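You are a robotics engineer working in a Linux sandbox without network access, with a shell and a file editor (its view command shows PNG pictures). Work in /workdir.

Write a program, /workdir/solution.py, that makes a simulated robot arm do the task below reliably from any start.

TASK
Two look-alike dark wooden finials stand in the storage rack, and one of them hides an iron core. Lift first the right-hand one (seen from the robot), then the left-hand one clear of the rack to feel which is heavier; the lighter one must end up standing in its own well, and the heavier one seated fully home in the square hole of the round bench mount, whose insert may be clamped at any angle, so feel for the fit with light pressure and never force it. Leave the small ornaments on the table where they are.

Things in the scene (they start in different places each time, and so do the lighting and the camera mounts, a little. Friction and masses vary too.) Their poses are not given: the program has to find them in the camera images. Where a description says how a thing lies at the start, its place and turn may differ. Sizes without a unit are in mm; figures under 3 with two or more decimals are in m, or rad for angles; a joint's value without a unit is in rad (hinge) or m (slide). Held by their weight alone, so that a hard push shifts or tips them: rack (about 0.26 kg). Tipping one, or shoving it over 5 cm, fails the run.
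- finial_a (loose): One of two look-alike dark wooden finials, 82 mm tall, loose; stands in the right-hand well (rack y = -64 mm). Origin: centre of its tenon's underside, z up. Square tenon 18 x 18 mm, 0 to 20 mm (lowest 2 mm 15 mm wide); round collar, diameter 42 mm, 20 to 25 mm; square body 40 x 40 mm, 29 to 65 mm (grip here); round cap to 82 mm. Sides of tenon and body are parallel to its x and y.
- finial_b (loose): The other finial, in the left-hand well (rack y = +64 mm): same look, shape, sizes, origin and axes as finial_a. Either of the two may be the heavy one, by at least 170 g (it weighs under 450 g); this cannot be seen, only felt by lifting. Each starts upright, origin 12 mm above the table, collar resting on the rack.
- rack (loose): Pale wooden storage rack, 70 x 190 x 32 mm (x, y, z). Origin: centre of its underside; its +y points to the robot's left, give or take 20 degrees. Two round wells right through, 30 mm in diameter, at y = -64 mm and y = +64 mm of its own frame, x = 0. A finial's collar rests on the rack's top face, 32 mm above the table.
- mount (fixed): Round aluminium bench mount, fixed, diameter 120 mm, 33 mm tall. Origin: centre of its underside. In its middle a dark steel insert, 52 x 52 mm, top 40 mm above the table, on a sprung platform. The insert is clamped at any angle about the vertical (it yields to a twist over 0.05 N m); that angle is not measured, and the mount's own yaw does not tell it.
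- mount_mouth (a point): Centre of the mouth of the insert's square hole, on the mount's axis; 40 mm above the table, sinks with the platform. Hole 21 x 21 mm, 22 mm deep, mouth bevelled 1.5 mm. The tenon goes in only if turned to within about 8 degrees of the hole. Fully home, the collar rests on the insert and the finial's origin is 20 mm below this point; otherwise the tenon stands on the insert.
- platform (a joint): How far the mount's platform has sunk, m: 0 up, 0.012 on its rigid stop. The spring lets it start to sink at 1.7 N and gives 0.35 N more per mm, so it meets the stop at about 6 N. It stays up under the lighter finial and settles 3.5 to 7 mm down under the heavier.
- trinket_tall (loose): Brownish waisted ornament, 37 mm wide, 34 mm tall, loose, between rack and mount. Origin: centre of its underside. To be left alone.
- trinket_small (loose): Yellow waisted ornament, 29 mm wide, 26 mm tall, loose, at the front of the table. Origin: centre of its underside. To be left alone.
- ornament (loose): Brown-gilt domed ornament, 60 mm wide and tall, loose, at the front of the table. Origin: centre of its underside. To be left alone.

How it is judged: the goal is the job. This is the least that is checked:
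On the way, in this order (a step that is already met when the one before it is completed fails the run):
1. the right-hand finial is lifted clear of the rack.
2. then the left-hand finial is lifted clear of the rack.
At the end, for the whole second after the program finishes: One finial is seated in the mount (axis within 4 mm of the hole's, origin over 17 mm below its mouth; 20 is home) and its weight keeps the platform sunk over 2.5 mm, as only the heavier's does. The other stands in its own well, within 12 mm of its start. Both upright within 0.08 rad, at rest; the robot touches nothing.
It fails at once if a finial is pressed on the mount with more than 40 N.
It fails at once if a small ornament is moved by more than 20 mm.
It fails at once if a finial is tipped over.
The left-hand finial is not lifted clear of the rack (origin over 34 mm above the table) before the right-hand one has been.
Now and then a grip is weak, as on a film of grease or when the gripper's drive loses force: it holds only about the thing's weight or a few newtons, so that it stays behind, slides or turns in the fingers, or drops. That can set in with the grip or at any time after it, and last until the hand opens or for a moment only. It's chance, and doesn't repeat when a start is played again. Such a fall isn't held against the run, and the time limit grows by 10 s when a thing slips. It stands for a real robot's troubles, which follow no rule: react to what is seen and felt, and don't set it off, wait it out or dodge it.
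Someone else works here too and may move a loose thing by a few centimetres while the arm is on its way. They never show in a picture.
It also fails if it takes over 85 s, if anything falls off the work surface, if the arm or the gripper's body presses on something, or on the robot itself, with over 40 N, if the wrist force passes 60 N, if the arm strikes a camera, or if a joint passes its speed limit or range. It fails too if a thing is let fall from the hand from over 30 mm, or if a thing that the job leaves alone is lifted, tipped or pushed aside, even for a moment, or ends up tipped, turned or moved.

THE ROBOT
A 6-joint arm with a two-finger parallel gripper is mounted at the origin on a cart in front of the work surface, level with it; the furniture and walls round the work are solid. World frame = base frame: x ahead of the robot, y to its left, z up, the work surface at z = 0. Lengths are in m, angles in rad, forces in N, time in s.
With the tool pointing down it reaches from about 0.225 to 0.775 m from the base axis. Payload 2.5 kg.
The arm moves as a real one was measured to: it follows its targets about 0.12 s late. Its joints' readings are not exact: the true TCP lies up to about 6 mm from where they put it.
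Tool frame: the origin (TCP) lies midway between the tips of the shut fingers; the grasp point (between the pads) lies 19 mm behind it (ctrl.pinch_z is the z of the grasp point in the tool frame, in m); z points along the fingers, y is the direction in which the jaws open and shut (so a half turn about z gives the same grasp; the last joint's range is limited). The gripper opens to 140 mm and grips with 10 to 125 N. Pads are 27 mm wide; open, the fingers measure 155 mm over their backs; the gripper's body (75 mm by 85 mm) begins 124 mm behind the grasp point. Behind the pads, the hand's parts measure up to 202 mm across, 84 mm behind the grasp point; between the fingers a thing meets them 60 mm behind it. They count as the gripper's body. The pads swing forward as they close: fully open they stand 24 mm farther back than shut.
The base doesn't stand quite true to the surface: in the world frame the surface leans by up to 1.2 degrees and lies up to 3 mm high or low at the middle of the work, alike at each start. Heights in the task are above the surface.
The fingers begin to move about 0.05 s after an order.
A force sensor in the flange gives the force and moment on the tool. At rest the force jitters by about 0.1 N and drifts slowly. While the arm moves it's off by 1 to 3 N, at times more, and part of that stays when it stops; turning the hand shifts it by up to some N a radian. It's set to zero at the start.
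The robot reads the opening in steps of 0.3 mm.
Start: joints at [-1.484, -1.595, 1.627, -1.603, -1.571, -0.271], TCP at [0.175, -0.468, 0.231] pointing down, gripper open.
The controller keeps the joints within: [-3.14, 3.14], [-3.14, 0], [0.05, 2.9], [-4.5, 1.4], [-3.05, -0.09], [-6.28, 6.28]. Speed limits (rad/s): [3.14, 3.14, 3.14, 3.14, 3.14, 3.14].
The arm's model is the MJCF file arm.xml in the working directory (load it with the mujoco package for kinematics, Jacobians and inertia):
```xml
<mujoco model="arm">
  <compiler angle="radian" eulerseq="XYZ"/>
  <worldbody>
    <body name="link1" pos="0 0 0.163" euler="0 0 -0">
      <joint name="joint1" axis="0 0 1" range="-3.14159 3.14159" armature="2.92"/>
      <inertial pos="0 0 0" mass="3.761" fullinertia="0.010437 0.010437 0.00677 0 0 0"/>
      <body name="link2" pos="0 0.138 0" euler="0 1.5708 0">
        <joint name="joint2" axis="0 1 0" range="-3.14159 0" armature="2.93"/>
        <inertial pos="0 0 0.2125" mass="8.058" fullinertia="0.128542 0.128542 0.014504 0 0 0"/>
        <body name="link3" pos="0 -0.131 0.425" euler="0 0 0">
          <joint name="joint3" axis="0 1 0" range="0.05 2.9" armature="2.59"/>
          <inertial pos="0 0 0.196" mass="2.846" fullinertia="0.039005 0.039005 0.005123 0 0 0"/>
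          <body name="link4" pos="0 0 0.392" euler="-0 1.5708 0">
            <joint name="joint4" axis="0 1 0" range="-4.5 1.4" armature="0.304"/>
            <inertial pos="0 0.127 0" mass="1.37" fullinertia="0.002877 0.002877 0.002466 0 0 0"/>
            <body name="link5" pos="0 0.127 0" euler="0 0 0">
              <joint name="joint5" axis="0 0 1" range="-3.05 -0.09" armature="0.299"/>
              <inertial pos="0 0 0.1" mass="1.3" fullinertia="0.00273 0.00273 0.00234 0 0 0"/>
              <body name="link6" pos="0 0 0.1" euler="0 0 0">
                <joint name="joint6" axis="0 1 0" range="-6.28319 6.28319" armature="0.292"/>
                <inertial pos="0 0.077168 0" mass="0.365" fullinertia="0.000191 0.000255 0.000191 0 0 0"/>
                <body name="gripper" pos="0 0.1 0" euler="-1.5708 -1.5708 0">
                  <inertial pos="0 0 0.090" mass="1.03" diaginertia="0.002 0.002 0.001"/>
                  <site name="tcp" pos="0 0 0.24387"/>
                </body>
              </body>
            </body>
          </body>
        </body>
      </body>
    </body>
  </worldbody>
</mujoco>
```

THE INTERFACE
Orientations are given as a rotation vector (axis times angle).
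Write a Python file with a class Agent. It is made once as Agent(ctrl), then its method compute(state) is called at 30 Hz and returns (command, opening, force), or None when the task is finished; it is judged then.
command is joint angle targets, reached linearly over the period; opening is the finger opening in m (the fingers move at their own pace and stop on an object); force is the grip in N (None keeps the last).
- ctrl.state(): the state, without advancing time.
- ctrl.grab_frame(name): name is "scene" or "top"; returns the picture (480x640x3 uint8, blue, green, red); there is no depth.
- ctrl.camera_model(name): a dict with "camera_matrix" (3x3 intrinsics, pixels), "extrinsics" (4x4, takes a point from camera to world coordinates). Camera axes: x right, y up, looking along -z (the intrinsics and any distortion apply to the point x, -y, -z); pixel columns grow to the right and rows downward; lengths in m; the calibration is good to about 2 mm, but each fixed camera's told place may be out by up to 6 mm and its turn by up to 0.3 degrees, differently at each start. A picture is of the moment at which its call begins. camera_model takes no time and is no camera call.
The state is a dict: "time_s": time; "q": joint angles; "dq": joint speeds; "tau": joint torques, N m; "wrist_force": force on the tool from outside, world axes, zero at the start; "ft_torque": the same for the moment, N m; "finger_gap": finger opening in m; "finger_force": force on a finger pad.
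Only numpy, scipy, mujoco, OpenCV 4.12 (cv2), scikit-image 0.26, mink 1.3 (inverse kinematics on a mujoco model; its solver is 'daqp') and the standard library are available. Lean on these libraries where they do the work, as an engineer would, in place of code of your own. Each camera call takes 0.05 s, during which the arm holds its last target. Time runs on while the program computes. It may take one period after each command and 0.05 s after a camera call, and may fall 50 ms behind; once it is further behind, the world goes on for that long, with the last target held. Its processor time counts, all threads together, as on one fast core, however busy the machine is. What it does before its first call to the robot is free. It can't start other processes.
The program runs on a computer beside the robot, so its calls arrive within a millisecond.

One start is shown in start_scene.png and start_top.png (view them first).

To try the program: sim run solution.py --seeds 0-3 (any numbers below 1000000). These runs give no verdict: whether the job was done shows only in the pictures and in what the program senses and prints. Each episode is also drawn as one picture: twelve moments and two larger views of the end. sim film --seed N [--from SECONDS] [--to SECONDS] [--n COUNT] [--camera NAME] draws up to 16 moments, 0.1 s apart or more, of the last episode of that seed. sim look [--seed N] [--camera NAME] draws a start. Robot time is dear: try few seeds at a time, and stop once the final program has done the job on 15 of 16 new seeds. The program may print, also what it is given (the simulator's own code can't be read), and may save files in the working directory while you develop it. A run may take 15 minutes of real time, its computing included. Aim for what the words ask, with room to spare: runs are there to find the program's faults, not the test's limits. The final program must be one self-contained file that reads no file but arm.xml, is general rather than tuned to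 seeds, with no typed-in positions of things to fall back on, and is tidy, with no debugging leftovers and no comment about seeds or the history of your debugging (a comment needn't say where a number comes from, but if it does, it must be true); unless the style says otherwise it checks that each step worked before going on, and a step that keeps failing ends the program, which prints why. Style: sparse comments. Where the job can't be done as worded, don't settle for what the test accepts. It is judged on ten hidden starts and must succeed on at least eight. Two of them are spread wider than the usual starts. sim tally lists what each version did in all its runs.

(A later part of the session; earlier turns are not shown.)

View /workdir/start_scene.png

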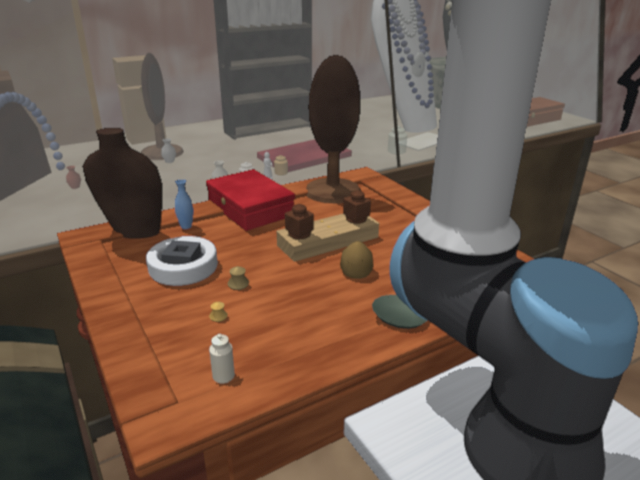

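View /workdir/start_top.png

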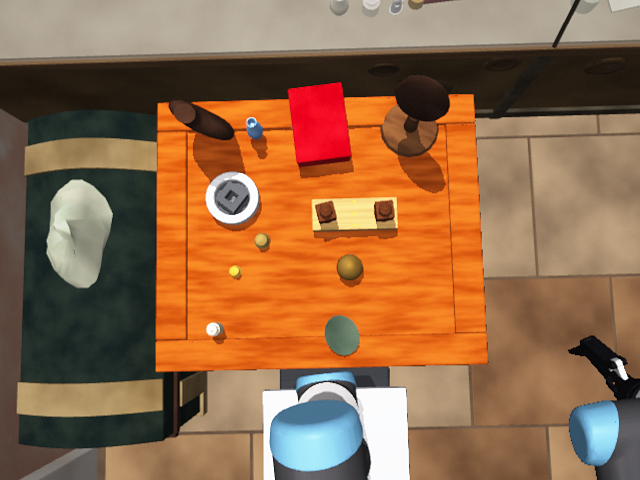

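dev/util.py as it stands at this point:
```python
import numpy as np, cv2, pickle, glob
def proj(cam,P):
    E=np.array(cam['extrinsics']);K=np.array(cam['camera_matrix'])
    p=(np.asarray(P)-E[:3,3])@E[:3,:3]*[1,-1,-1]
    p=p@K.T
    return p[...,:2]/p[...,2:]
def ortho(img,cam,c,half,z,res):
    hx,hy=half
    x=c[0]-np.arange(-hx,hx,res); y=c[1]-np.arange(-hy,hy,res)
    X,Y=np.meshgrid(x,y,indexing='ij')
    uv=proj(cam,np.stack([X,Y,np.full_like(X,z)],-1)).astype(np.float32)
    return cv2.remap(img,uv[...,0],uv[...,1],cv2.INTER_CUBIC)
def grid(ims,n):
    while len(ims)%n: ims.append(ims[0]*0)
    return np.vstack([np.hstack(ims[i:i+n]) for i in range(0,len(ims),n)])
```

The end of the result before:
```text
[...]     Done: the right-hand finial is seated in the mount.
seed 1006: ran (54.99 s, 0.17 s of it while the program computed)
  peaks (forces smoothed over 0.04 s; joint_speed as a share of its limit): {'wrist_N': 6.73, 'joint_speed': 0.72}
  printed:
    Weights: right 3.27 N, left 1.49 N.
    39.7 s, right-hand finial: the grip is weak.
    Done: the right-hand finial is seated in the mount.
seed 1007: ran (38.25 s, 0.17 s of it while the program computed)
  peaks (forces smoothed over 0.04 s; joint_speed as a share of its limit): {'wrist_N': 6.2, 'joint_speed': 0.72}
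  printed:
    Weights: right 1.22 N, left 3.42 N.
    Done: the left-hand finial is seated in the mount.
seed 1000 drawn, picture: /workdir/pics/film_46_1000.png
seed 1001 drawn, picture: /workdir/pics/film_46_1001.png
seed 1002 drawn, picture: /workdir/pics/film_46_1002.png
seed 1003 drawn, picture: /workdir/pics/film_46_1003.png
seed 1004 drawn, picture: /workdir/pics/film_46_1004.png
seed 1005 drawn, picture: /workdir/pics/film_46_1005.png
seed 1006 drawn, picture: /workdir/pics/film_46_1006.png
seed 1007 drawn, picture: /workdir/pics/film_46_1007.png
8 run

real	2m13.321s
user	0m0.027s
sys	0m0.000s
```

```bash
cd /workdir; sim run solution.py --seeds 1008-1015; python - <<'E'
import cv2,glob,sys,numpy as np
sys.path.insert(0,'dev')
from util import grid
for name,seeds in (('a',range(1000,1008)),('b',range(1008,1016))):
    ims=[]
    for s in seeds:
        im=cv2.imread(glob.glob(f'pics/film_*_{s}.png')[-1])
        o=np.hstack([im[770:1030,130:470],im[790:1050,660:1040]]); o=cv2.convertScaleAbs(cv2.resize(o,None,fx=1.35,fy=1.35,interpolation=cv2.INTER_CUBIC),alpha=1.4)
        cv2.putText(o,str(s),(5,20),0,.7,(255,255,255),2);ims.append(o)
    cv2.imwrite(f'pics/{name}.png',grid(ims,2))
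E
sim tally
```

View /workdir/pics/a.png

View /workdir/pics/b.png

```text
seed 1008: ran (52.02 s, 0.15 s of it while the program computed)
  peaks (forces smoothed over 0.04 s; joint_speed as a share of its limit): {'wrist_N': 6.8, 'joint_speed': 0.72}
  printed:
    Weights: right 3.49 N, left 1.42 N.
    Done: the right-hand finial is seated in the mount.
seed 1009: ran (44.48 s, 0.17 s of it while the program computed)
  peaks (forces smoothed over 0.04 s; joint_speed as a share of its limit): {'wrist_N': 5.82, 'joint_speed': 0.72}
  printed:
    29.0 s, left-hand finial: the grip is weak.
    Weights: right 1.45 N, left 3.76 N.
    Done: the left-hand finial is seated in the mount.
seed 1010: ran (61.86 s, 0.17 s of it while the program computed)
  peaks (forces smoothed over 0.04 s; joint_speed as a share of its limit): {'wrist_N': 6.18, 'joint_speed': 0.72}
  printed:
    12.7 s, right-hand finial: the grip is weak.
    31.2 s, left-hand finial: the grip is weak.
    34.2 s, left-hand finial: the grip is weak.
    Weights: right 3.60 N, left 1.24 N.
    Done: the right-hand finial is seated in the mount.
seed 1011: ran (37.5 s, 0.18 s of it while the program computed)
  peaks (forces smoothed over 0.04 s; joint_speed as a share of its limit): {'wrist_N': 6.21, 'joint_speed': 0.72}
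  printed:
    Weights: right 1.11 N, left 3.76 N.
    Done: the left-hand finial is seated in the mount.
seed 1012: ran (40.12 s, 0.17 s of it while the program computed)
  peaks (forces smoothed over 0.04 s; joint_speed as a share of its limit): {'wrist_N': 6.44, 'joint_speed': 0.72}
  printed:
    Weights: right 1.03 N, left 4.21 N.
    Done: the left-hand finial is seated in the mount.
seed 1013: ran (50.27 s, 0.17 s of it while the program computed)
  peaks (forces smoothed over 0.04 s; joint_speed as a share of its limit): {'wrist_N': 6.67, 'joint_speed': 0.72}
  printed:
    Weights: right 3.45 N, left 1.09 N.
    Done: the right-hand finial is seated in the mount.
seed 1014: ran (45.23 s, 0.17 s of it while the program computed)
  peaks (forces smoothed over 0.04 s; joint_speed as a share of its limit): {'wrist_N': 11.78, 'joint_speed': 0.72}
  printed:
    12.7 s, right-hand finial: the grip is weak.
    Weights: right 1.66 N, left 3.81 N.
    Done: the left-hand finial is seated in the mount.
seed 1015: ran (37.13 s, 0.17 s of it while the program computed)
  peaks (forces smoothed over 0.04 s; joint_speed as a share of its limit): {'wrist_N': 5.98, 'joint_speed': 0.72}
  printed:
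    Weights: right 1.31 N, left 4.61 N.
    Done: the left-hand finial is seated in the mount.
seed 1008 drawn, picture: /workdir/pics/film_54_1008.png
seed 1009 drawn, picture: /workdir/pics/film_54_1009.png
seed 1010 drawn, picture: /workdir/pics/film_54_1010.png
seed 1011 drawn, picture: /workdir/pics/film_54_1011.png
seed 1012 drawn, picture: /workdir/pics/film_54_1012.png
seed 1013 drawn, picture: /workdir/pics/film_54_1013.png
seed 1014 drawn, picture: /workdir/pics/film_54_1014.png
seed 1015 drawn, picture: /workdir/pics/film_54_1015.png
8 run
version 1, dev/cap.py: 12 runs, on seeds 0-11; peak wrist force 0 N, highest fall 0 mm, largest shift of a thing to be left alone 0 mm
version 2, dev/e1.py: 2 runs, on seeds 0-1; peak wrist force 60 N, highest fall 0 mm, largest shift of a thing to be left alone 2 mm
version 3, dev/logged.py: 4 runs, on seeds 0-3; peak wrist force 6 N, highest fall 2 mm, largest shift of a thing to be left alone 288 mm
version 4, dev/logged.py: 6 runs, on seeds 4-9; peak wrist force 7 N, highest fall 2 mm, largest shift of a thing to be left alone 389 mm
version 5, dev/logged.py: 3 runs, on seeds 5,8-9; peak wrist force 7 N, highest fall 2 mm, largest shift of a thing to be left alone 386 mm
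version 6, dev/inj.py: 4 runs, on seeds 0,3,5,7; peak wrist force 14 N, highest fall 26 mm, largest shift of a thing to be left alone 386 mm
version 7, dev/inj.py: 4 runs, on seeds 0,3,5,7; peak wrist force 37 N, highest fall 2 mm, largest shift of a thing to be left alone 387 mm
version 8, dev/inj.py: 3 runs, on seeds 0,3,7; peak wrist force 7 N, highest fall 18 mm, largest shift of a thing to be left alone 289 mm
version 9, solution.py as it stands: 16 runs, on seeds 1000-1015; peak wrist force 12 N, highest fall 2 mm, largest shift of a thing to be left alone 421 mm
```

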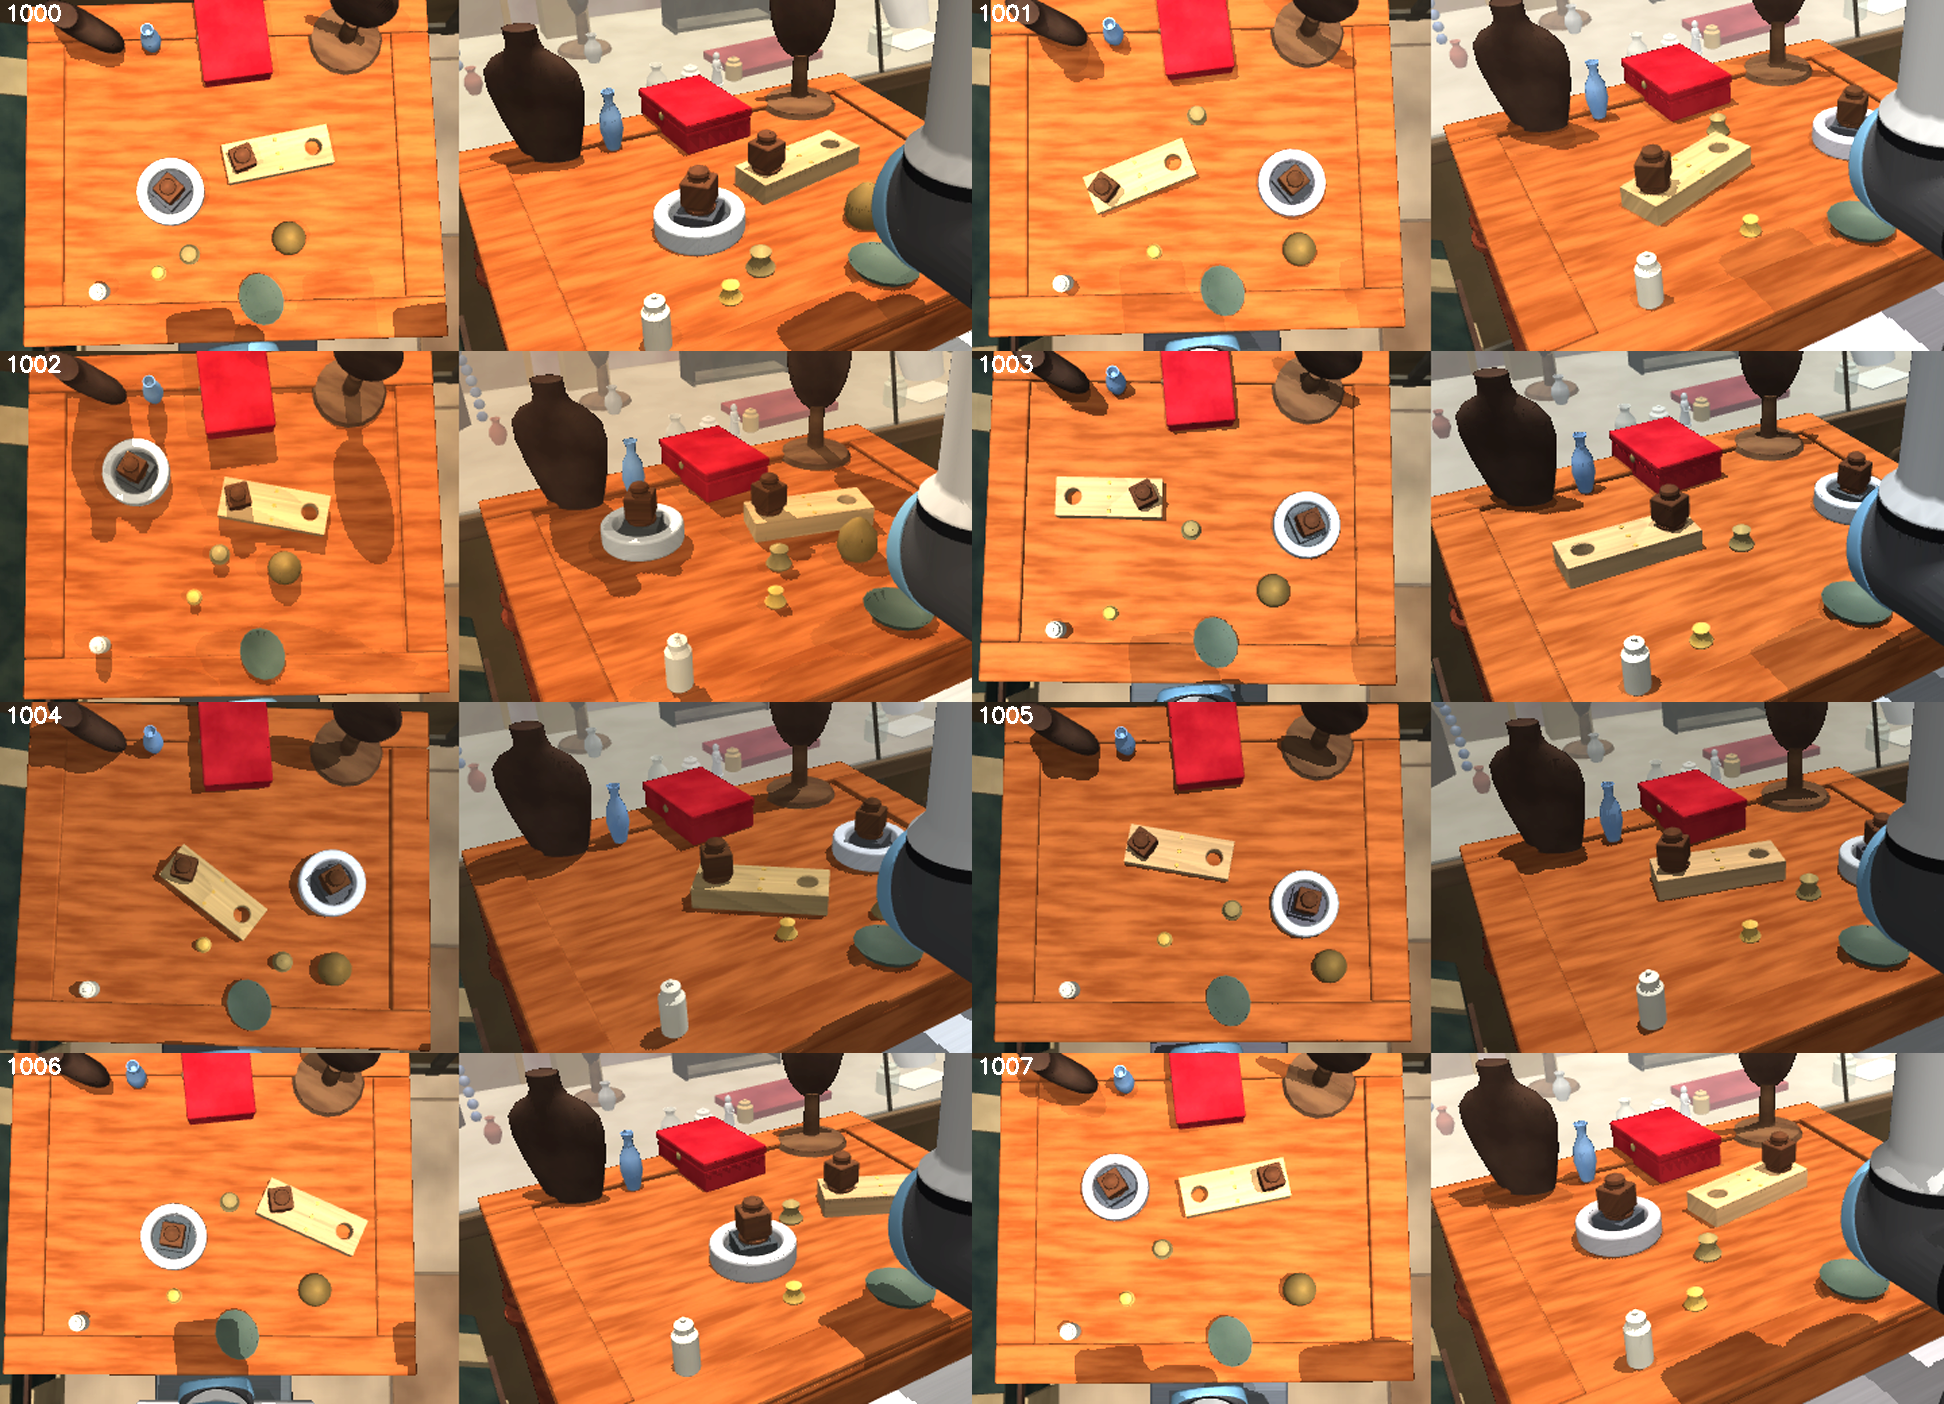

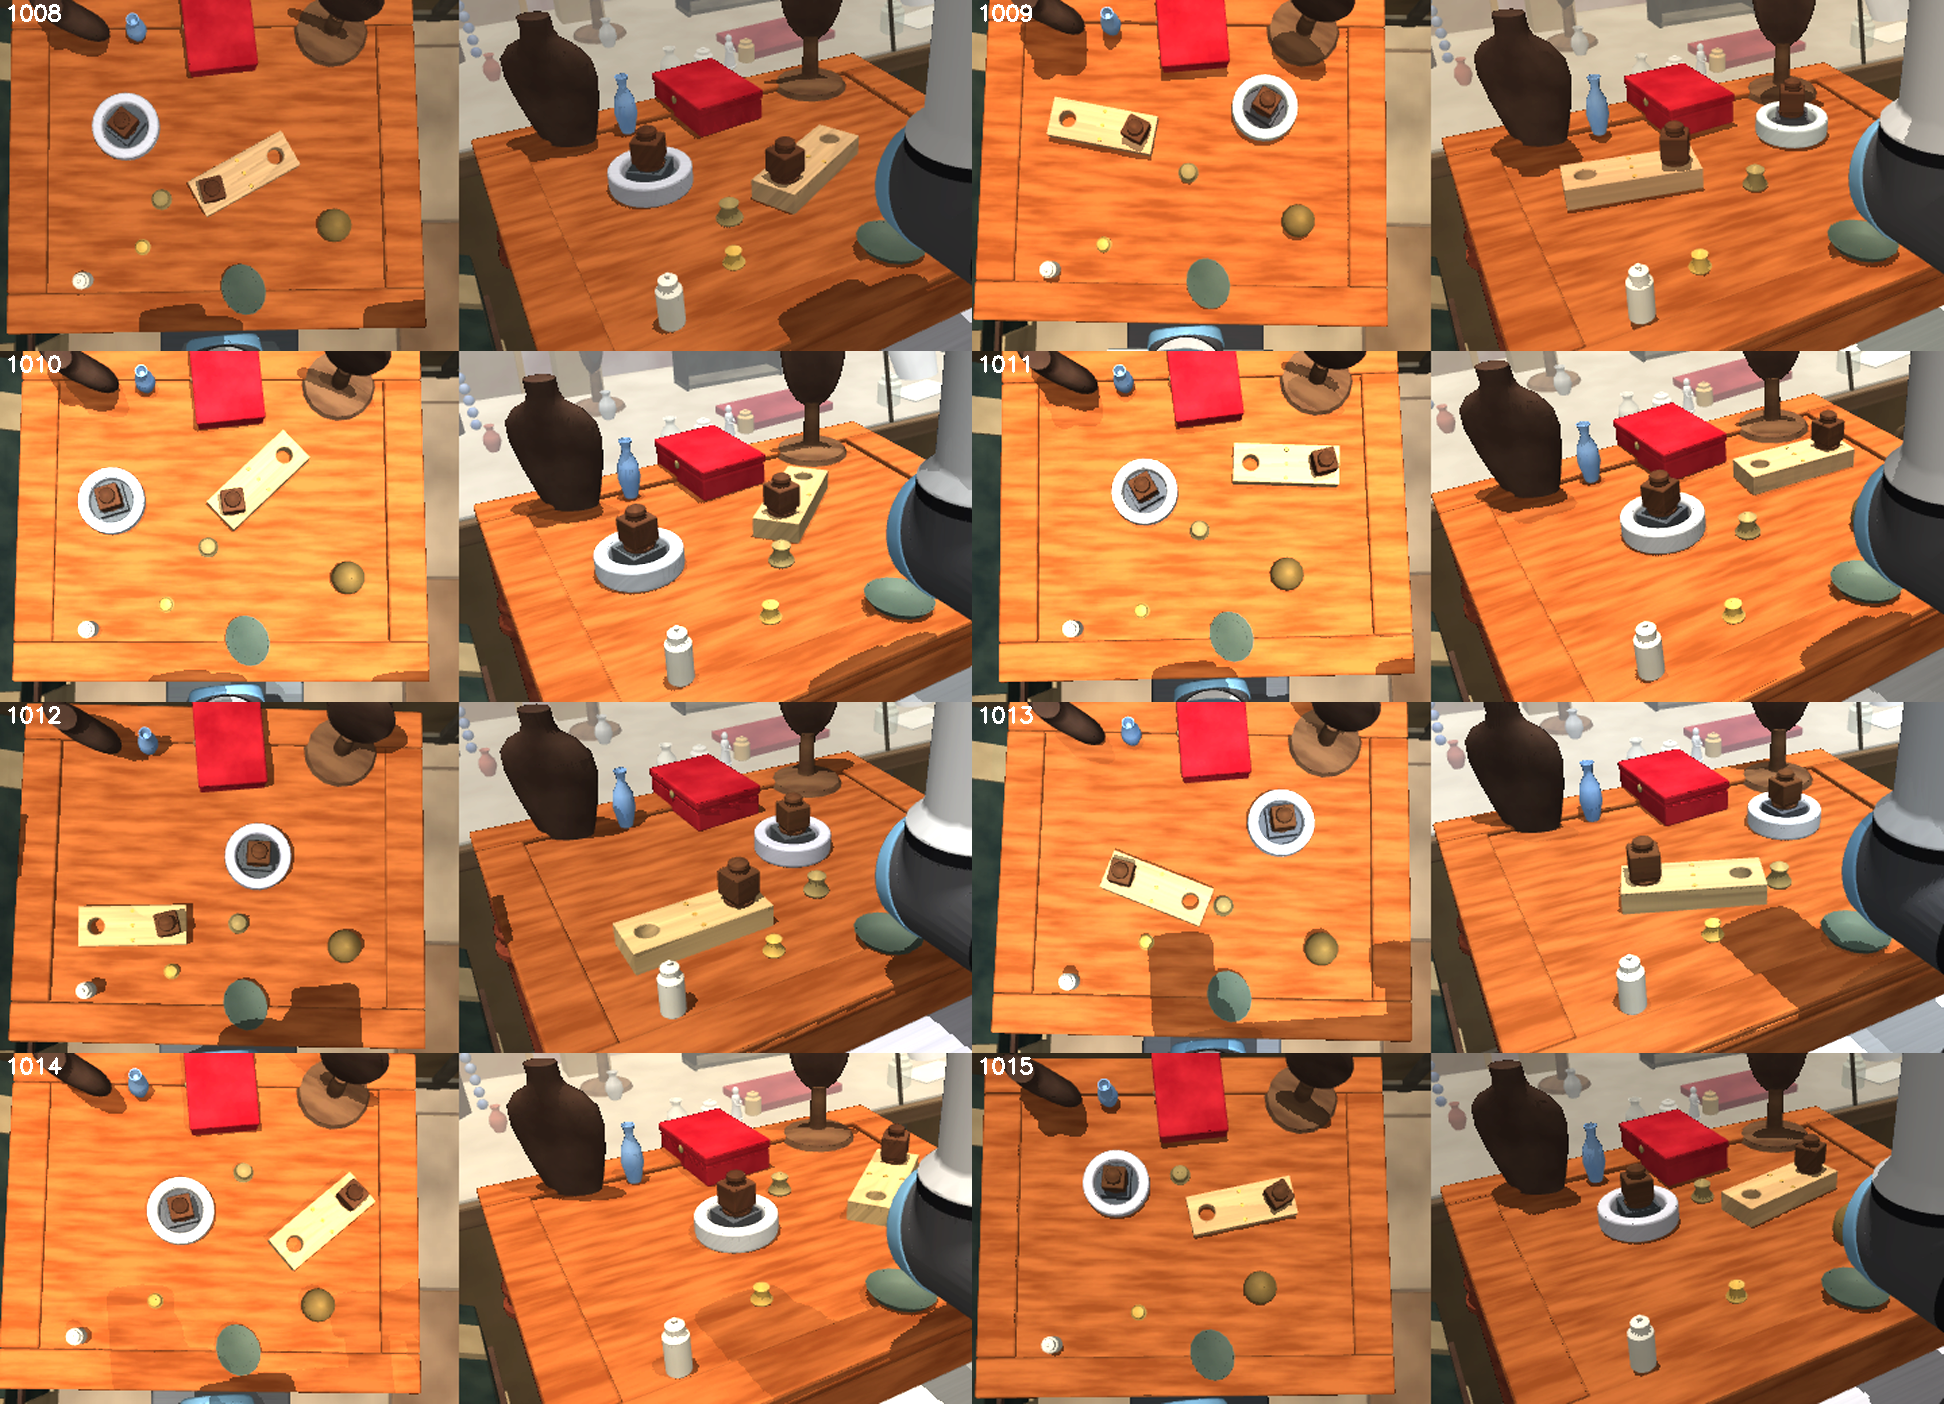

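```bash
cd /workdir; mkdir -p data/ends; for s in $(seq 1000 1015); do p=$(sim film --seed $s --n 2 --camera top | sed 's/picture: //'); cp $p data/ends/$s.png; done; python - <<'E'
import cv2,sys,numpy as np
sys.path.insert(0,'dev')
from util import grid
ims=[]
for s in range(1000,1016):
    im=cv2.imread(f'data/ends/{s}.png'); h,w=im.shape[:2]
    W=round(h*4/3); a,b=im[:,:W],im[:,W:2*W]
    d=cv2.absdiff(a,b).max(2); o=b.copy(); o[d>25]=(0,255,0)
    o=cv2.resize(o,(640,480),interpolation=cv2.INTER_NEAREST)[90:380,140:500]; o=cv2.resize(o,None,fx=1.3,fy=1.3); cv2.putText(o,str(s),(5,20),0,.7,(255,255,255),2); ims.append(o)
print(im.shape); cv2.imwrite('pics/a.png',grid(ims,4))
E
```

View /workdir/pics/a.png

```text
(450, 1200, 3)
```

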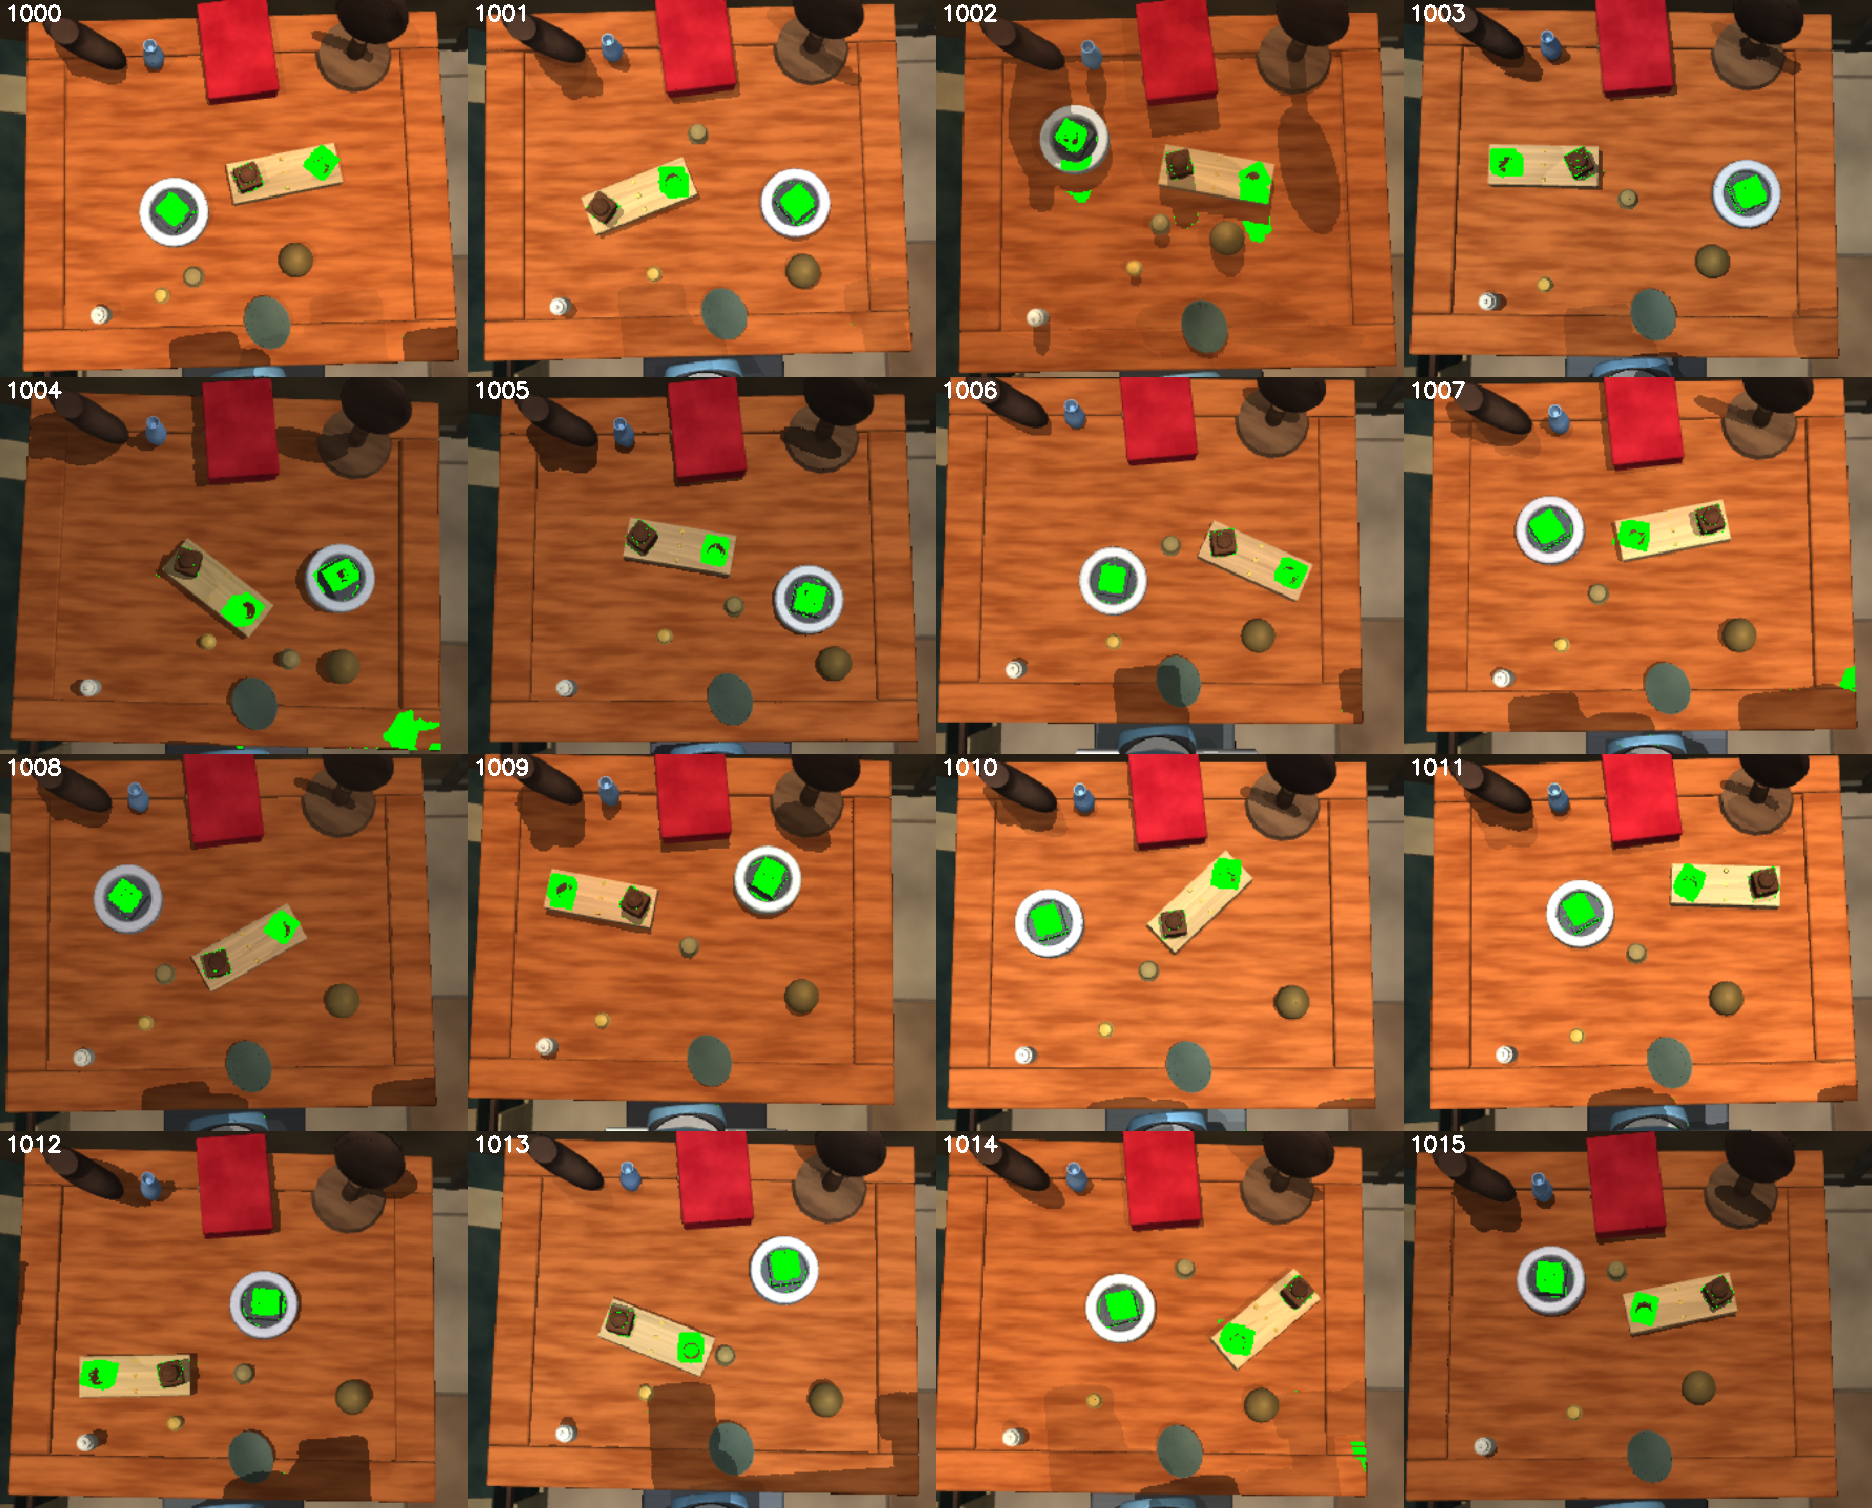

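```bash
cd /workdir; python - <<'E'
import ast,re
s=open('solution.py').read();t=ast.parse(s)
names=[n.name for n in ast.walk(t) if isinstance(n,(ast.FunctionDef,ast.ClassDef))]+[n.id for n in ast.walk(t) if isinstance(n,ast.Name) and n.id.isupper()]
print('unused:',{n for n in names if len(re.findall(r'\b'+n+r'\b',s))<2}, 'lines',s.count('\n'))
E
grep -niE "seed|pickle|open\(|debug" solution.py; rm -rf __pycache__; sim tally | tail -1
```

```text
unused: {'compute', 'Agent'} lines 732
version 9, solution.py as it stands: 16 runs, on seeds 1000-1015; peak wrist force 12 N, highest fall 2 mm, largest shift of a thing to be left alone 421 mm
```

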